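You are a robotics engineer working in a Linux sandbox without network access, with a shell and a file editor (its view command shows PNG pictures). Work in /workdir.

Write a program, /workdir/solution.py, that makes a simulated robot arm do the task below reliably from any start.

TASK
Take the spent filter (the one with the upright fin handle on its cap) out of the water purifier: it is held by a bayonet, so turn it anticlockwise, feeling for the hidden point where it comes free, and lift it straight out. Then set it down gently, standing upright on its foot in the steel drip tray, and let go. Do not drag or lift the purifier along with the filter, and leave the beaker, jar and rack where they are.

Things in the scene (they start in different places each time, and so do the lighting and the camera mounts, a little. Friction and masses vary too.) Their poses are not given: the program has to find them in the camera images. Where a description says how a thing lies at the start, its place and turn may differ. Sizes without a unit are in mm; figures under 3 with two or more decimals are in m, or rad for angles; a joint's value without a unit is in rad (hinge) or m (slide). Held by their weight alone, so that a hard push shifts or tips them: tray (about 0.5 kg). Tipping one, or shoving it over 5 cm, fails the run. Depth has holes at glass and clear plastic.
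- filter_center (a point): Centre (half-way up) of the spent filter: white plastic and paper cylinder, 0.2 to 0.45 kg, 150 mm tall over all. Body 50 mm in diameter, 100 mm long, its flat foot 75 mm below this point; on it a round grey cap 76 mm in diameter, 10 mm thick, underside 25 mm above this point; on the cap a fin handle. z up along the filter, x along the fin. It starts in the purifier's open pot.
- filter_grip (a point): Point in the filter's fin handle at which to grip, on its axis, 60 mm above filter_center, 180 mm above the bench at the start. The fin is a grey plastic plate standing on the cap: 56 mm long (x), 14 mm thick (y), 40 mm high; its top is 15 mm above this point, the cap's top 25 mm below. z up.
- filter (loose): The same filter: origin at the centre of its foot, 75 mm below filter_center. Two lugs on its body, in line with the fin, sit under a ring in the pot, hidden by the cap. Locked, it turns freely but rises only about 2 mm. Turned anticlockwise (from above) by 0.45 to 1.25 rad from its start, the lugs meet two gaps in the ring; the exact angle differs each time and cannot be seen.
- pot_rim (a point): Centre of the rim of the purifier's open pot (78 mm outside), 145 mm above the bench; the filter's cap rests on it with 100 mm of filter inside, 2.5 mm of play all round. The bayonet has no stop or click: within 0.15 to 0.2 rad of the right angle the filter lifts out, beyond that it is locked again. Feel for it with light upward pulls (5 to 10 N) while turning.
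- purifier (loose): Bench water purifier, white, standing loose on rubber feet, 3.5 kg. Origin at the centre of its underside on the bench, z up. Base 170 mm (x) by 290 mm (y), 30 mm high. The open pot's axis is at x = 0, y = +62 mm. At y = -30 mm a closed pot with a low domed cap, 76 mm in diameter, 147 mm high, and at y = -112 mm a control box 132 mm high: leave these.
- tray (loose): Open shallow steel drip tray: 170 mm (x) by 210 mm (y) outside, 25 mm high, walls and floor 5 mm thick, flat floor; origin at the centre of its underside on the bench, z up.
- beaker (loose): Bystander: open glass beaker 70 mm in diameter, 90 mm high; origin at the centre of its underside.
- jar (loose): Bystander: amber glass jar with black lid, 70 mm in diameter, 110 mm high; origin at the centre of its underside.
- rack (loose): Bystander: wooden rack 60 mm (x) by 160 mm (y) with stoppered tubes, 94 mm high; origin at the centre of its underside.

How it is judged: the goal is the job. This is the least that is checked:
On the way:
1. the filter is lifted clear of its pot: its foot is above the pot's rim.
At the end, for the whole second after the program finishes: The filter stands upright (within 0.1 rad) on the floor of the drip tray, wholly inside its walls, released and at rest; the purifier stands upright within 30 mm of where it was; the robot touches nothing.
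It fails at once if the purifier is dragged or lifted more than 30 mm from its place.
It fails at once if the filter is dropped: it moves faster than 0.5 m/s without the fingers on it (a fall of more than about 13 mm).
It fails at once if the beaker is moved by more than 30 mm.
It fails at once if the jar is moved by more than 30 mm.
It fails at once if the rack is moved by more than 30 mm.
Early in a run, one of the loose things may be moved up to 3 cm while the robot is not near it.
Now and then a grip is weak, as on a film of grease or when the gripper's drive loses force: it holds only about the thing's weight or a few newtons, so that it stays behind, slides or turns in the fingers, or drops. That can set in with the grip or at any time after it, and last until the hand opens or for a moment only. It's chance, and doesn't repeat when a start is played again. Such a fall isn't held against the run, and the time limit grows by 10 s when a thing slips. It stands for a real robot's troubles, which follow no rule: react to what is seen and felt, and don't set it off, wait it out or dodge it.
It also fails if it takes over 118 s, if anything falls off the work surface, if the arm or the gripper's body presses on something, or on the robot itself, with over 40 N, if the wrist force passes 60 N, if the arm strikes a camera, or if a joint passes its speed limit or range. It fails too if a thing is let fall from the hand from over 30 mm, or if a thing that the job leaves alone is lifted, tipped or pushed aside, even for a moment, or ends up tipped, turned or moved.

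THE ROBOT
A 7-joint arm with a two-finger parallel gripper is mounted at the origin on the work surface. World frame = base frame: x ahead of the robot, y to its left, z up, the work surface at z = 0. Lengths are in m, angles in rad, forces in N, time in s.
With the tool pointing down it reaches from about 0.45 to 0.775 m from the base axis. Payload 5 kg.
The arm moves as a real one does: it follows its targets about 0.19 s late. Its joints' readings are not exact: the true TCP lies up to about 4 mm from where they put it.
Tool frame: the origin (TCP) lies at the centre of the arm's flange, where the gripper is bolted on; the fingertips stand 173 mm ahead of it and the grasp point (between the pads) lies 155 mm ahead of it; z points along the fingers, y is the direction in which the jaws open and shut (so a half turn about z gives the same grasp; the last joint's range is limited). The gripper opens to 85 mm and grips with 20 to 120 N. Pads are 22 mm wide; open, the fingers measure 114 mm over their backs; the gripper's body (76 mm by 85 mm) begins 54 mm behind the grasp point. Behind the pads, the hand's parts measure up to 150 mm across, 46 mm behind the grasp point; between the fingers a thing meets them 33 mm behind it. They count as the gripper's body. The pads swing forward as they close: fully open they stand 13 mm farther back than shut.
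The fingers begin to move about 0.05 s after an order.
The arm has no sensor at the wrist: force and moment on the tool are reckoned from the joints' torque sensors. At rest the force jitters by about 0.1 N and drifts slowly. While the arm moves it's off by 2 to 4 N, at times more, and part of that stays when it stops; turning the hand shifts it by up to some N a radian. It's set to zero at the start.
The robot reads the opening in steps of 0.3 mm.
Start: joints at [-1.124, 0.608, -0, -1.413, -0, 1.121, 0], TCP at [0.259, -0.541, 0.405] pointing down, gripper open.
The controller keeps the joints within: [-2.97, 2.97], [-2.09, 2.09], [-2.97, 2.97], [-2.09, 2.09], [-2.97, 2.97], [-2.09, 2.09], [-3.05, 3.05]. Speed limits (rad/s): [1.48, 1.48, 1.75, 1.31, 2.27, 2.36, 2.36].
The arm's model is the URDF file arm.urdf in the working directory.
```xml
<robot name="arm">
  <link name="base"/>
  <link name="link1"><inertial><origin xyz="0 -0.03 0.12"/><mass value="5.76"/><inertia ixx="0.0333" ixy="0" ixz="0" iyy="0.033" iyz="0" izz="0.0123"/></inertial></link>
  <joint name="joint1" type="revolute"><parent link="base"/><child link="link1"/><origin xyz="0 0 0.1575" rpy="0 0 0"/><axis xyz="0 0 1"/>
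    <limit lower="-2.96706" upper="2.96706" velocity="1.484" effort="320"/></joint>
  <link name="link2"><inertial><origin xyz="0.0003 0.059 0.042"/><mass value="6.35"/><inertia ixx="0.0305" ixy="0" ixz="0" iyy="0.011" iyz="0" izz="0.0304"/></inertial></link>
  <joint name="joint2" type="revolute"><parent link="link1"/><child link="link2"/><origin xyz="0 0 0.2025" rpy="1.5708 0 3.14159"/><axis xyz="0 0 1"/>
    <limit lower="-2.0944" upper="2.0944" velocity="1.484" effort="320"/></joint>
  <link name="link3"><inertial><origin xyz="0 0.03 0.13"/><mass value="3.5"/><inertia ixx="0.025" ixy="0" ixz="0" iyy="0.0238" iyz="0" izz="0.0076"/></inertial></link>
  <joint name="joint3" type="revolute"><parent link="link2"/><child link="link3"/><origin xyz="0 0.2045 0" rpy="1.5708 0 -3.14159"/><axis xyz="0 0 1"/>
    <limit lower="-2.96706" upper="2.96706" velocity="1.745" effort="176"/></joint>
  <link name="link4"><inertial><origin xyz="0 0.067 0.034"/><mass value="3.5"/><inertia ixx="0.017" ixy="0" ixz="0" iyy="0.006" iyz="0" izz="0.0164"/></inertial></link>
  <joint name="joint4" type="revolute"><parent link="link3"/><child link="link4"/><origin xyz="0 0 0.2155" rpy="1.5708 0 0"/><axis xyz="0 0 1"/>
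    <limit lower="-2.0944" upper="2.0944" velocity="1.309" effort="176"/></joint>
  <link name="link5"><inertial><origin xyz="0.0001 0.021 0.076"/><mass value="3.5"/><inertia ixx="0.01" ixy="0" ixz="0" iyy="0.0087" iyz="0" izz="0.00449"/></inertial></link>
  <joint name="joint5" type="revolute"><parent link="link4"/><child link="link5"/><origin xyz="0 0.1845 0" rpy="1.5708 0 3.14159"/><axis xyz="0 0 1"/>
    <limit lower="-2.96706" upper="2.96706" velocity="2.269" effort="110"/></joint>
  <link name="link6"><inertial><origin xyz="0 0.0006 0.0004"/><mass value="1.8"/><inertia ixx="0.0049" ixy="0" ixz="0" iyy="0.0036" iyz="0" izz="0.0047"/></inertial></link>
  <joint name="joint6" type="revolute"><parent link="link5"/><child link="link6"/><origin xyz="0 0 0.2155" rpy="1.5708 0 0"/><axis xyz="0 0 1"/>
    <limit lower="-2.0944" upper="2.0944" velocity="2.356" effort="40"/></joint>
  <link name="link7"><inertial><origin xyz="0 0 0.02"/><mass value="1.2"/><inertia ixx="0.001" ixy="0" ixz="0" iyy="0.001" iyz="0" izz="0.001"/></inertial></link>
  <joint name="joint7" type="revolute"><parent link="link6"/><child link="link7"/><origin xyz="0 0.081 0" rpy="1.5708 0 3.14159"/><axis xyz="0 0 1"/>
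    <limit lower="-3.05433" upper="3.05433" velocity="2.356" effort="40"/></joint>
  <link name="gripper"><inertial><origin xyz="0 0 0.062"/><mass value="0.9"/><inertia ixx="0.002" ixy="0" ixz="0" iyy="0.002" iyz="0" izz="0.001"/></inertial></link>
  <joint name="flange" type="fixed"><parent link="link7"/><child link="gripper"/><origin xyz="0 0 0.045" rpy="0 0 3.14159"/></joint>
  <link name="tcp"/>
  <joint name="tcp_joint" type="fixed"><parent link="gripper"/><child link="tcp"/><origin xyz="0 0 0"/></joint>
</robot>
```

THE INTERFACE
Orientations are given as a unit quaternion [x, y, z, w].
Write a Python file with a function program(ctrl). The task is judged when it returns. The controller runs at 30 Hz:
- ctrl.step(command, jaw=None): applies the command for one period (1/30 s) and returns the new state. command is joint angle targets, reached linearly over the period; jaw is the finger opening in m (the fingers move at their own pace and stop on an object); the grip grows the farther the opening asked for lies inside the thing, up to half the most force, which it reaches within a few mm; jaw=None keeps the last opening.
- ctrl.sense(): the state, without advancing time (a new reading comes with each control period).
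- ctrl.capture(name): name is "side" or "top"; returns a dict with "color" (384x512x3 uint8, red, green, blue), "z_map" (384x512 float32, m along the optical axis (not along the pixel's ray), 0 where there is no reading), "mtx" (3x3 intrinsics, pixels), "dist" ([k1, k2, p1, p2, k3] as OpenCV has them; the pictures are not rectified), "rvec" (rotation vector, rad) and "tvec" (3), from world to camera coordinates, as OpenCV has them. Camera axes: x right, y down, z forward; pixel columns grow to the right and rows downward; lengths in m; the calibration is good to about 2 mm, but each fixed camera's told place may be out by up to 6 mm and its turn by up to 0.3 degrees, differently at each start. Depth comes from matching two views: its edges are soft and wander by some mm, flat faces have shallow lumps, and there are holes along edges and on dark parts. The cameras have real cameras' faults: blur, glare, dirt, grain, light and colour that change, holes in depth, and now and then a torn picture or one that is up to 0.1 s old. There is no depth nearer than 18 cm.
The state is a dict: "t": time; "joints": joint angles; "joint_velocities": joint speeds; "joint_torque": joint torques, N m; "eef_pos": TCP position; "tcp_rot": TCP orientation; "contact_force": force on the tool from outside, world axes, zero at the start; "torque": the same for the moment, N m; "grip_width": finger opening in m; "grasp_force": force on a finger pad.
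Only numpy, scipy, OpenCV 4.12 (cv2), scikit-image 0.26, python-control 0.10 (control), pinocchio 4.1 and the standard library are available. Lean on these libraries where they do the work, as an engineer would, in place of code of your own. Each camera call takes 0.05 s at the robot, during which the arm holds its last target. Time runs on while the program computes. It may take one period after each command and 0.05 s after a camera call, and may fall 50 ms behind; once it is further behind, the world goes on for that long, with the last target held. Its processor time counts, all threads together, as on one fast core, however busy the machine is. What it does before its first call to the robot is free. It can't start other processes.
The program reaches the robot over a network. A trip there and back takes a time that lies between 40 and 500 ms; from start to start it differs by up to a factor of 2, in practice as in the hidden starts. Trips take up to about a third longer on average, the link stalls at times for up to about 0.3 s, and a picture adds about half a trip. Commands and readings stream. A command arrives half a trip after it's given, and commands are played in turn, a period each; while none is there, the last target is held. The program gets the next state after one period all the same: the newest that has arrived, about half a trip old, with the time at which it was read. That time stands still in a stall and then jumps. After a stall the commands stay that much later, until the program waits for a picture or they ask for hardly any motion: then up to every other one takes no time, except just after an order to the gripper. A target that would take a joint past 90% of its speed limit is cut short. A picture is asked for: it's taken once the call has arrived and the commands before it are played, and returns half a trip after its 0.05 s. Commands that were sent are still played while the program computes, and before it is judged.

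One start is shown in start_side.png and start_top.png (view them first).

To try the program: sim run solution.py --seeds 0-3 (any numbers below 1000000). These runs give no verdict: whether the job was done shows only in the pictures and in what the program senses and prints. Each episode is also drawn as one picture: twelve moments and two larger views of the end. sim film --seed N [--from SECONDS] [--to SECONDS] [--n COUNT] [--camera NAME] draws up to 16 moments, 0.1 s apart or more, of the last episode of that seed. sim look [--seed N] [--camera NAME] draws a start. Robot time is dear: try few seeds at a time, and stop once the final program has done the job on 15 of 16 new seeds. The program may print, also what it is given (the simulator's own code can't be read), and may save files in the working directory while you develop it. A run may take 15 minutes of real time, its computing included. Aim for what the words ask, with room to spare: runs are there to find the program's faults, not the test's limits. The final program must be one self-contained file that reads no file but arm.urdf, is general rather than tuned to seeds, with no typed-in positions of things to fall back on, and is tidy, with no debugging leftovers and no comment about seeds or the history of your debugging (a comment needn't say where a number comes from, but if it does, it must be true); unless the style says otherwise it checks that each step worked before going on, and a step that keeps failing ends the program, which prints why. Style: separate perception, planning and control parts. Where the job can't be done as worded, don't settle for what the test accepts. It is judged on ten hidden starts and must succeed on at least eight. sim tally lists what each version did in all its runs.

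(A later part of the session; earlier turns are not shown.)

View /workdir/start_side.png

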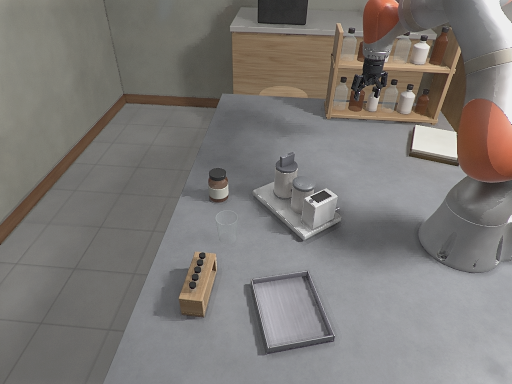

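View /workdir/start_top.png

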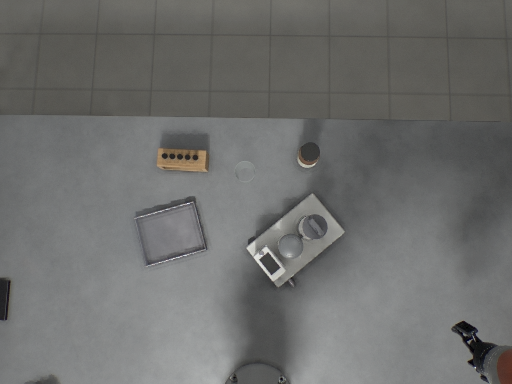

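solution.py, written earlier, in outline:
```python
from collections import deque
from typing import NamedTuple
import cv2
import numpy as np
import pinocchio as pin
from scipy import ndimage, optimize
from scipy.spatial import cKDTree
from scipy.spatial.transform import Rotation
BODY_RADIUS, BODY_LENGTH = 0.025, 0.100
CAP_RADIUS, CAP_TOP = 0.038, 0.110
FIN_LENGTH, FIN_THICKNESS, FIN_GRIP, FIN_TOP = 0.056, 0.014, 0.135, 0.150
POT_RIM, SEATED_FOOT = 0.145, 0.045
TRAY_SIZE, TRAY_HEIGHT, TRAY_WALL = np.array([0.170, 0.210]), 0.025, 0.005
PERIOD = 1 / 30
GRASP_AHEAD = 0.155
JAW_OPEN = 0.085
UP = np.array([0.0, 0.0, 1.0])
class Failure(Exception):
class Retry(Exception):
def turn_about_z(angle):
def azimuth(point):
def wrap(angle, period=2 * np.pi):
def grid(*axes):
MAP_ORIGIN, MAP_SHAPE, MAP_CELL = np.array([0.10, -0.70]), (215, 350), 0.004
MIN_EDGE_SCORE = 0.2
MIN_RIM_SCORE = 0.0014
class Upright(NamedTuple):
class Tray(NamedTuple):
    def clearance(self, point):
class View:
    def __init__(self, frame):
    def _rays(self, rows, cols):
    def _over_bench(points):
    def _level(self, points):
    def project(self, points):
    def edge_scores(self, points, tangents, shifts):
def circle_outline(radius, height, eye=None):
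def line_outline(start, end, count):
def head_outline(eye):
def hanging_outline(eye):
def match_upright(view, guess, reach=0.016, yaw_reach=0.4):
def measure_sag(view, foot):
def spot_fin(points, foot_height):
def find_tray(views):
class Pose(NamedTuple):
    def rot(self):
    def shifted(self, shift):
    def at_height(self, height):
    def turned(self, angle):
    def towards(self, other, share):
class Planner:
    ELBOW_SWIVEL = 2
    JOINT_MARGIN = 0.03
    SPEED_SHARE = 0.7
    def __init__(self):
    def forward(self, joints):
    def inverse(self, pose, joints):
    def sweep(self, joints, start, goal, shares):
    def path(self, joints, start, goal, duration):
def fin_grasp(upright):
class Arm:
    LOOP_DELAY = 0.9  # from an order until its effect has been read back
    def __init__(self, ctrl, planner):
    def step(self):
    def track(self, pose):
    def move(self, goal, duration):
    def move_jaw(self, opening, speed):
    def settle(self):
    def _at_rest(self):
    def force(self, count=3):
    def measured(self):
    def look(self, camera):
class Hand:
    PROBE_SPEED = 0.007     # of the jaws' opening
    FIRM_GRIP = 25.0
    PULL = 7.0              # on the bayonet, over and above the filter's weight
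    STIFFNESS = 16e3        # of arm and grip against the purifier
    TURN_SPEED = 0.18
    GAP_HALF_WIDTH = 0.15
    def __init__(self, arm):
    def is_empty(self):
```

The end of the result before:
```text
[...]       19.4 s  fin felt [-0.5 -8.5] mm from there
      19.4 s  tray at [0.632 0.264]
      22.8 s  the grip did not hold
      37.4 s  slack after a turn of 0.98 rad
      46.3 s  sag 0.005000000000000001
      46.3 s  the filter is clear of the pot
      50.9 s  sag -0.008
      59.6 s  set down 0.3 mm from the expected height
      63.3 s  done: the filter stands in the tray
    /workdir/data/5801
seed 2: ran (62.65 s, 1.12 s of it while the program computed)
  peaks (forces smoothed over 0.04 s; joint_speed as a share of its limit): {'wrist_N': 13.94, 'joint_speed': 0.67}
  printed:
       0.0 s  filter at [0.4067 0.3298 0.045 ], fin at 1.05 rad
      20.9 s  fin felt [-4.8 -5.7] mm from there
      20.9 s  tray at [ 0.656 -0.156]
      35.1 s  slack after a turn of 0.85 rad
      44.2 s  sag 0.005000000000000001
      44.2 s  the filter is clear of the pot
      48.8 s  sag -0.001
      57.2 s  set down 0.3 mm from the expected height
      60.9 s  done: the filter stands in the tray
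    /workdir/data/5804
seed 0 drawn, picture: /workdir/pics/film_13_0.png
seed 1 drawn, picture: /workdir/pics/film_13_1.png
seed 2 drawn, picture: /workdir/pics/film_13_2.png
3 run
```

View /workdir/pics/film_13_1.png

```bash
cd /workdir; python dev/plot.py data/5799.log dev/p0.png 20 60 136 190;python dev/plot.py data/5801.log dev/p1.png 14 44 176 190
cat > dev/sag.py <<'E'
import sys,pickle; sys.path.insert(0,'.')
from solution import *
ims=[]
for f in sys.argv[1:]:
    for c in pickle.load(open(f'data/{f}.cap','rb')):
        p=c['pose'][0]
        if c['name']=='side' and (abs(p[2]-.32)<.002 or .17<p[2]<.19 and c['t']>35):
            v=View(c); foot=p-FIN_GRIP*UP+c['off']; s=measure_sag(v,foot); print(f,c['t'],s,c['off'])
            uv=v.project(hanging_outline(v.eye-foot)[0]+foot); u0,v0=(uv.mean(0)-[40,55]).astype(int)
            im=cv2.resize(c['color'][v0:v0+100,u0:u0+80,::-1],None,fx=6,fy=6,interpolation=cv2.INTER_CUBIC)
            for q in uv: cv2.circle(im,tuple(((q-[u0,v0]+.5)*6).astype(int)),1,(0,0,255),-1)
            ims.append(im)
cv2.imwrite('dev/z.png',np.vstack([np.hstack(ims[0::2]),np.hstack(ims[1::2])]))
E
python dev/sag.py 5799 5801 5804
```

View /workdir/dev/p0.png

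View /workdir/dev/p1.png

View /workdir/dev/z.png

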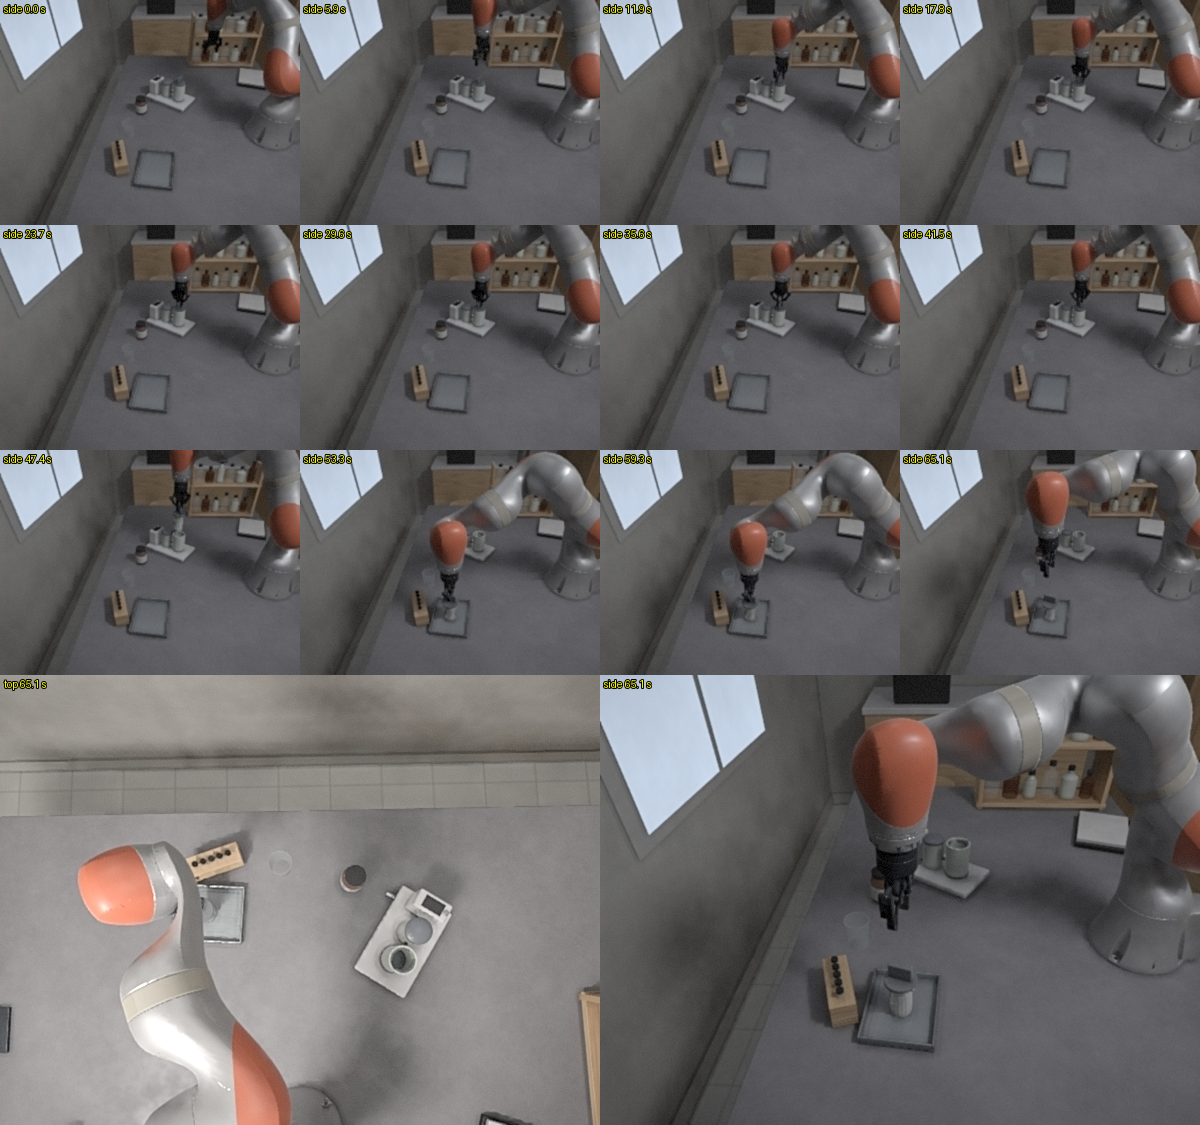

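```text
5799 42.9167 0.006 [0.00303708 0.00313505 0.        ]
5799 47.7167 -0.005 [0.00303708 0.00313505 0.        ]
5801 45.4917 0.005000000000000001 [0.00147353 0.01199202 0.        ]
5801 50.1167 -0.008 [0.00147353 0.01199202 0.        ]
5804 43.1917 0.005000000000000001 [0.00633315 0.01021662 0.        ]
5804 47.9667 -0.001 [0.00633315 0.01021662 0.        ]
```

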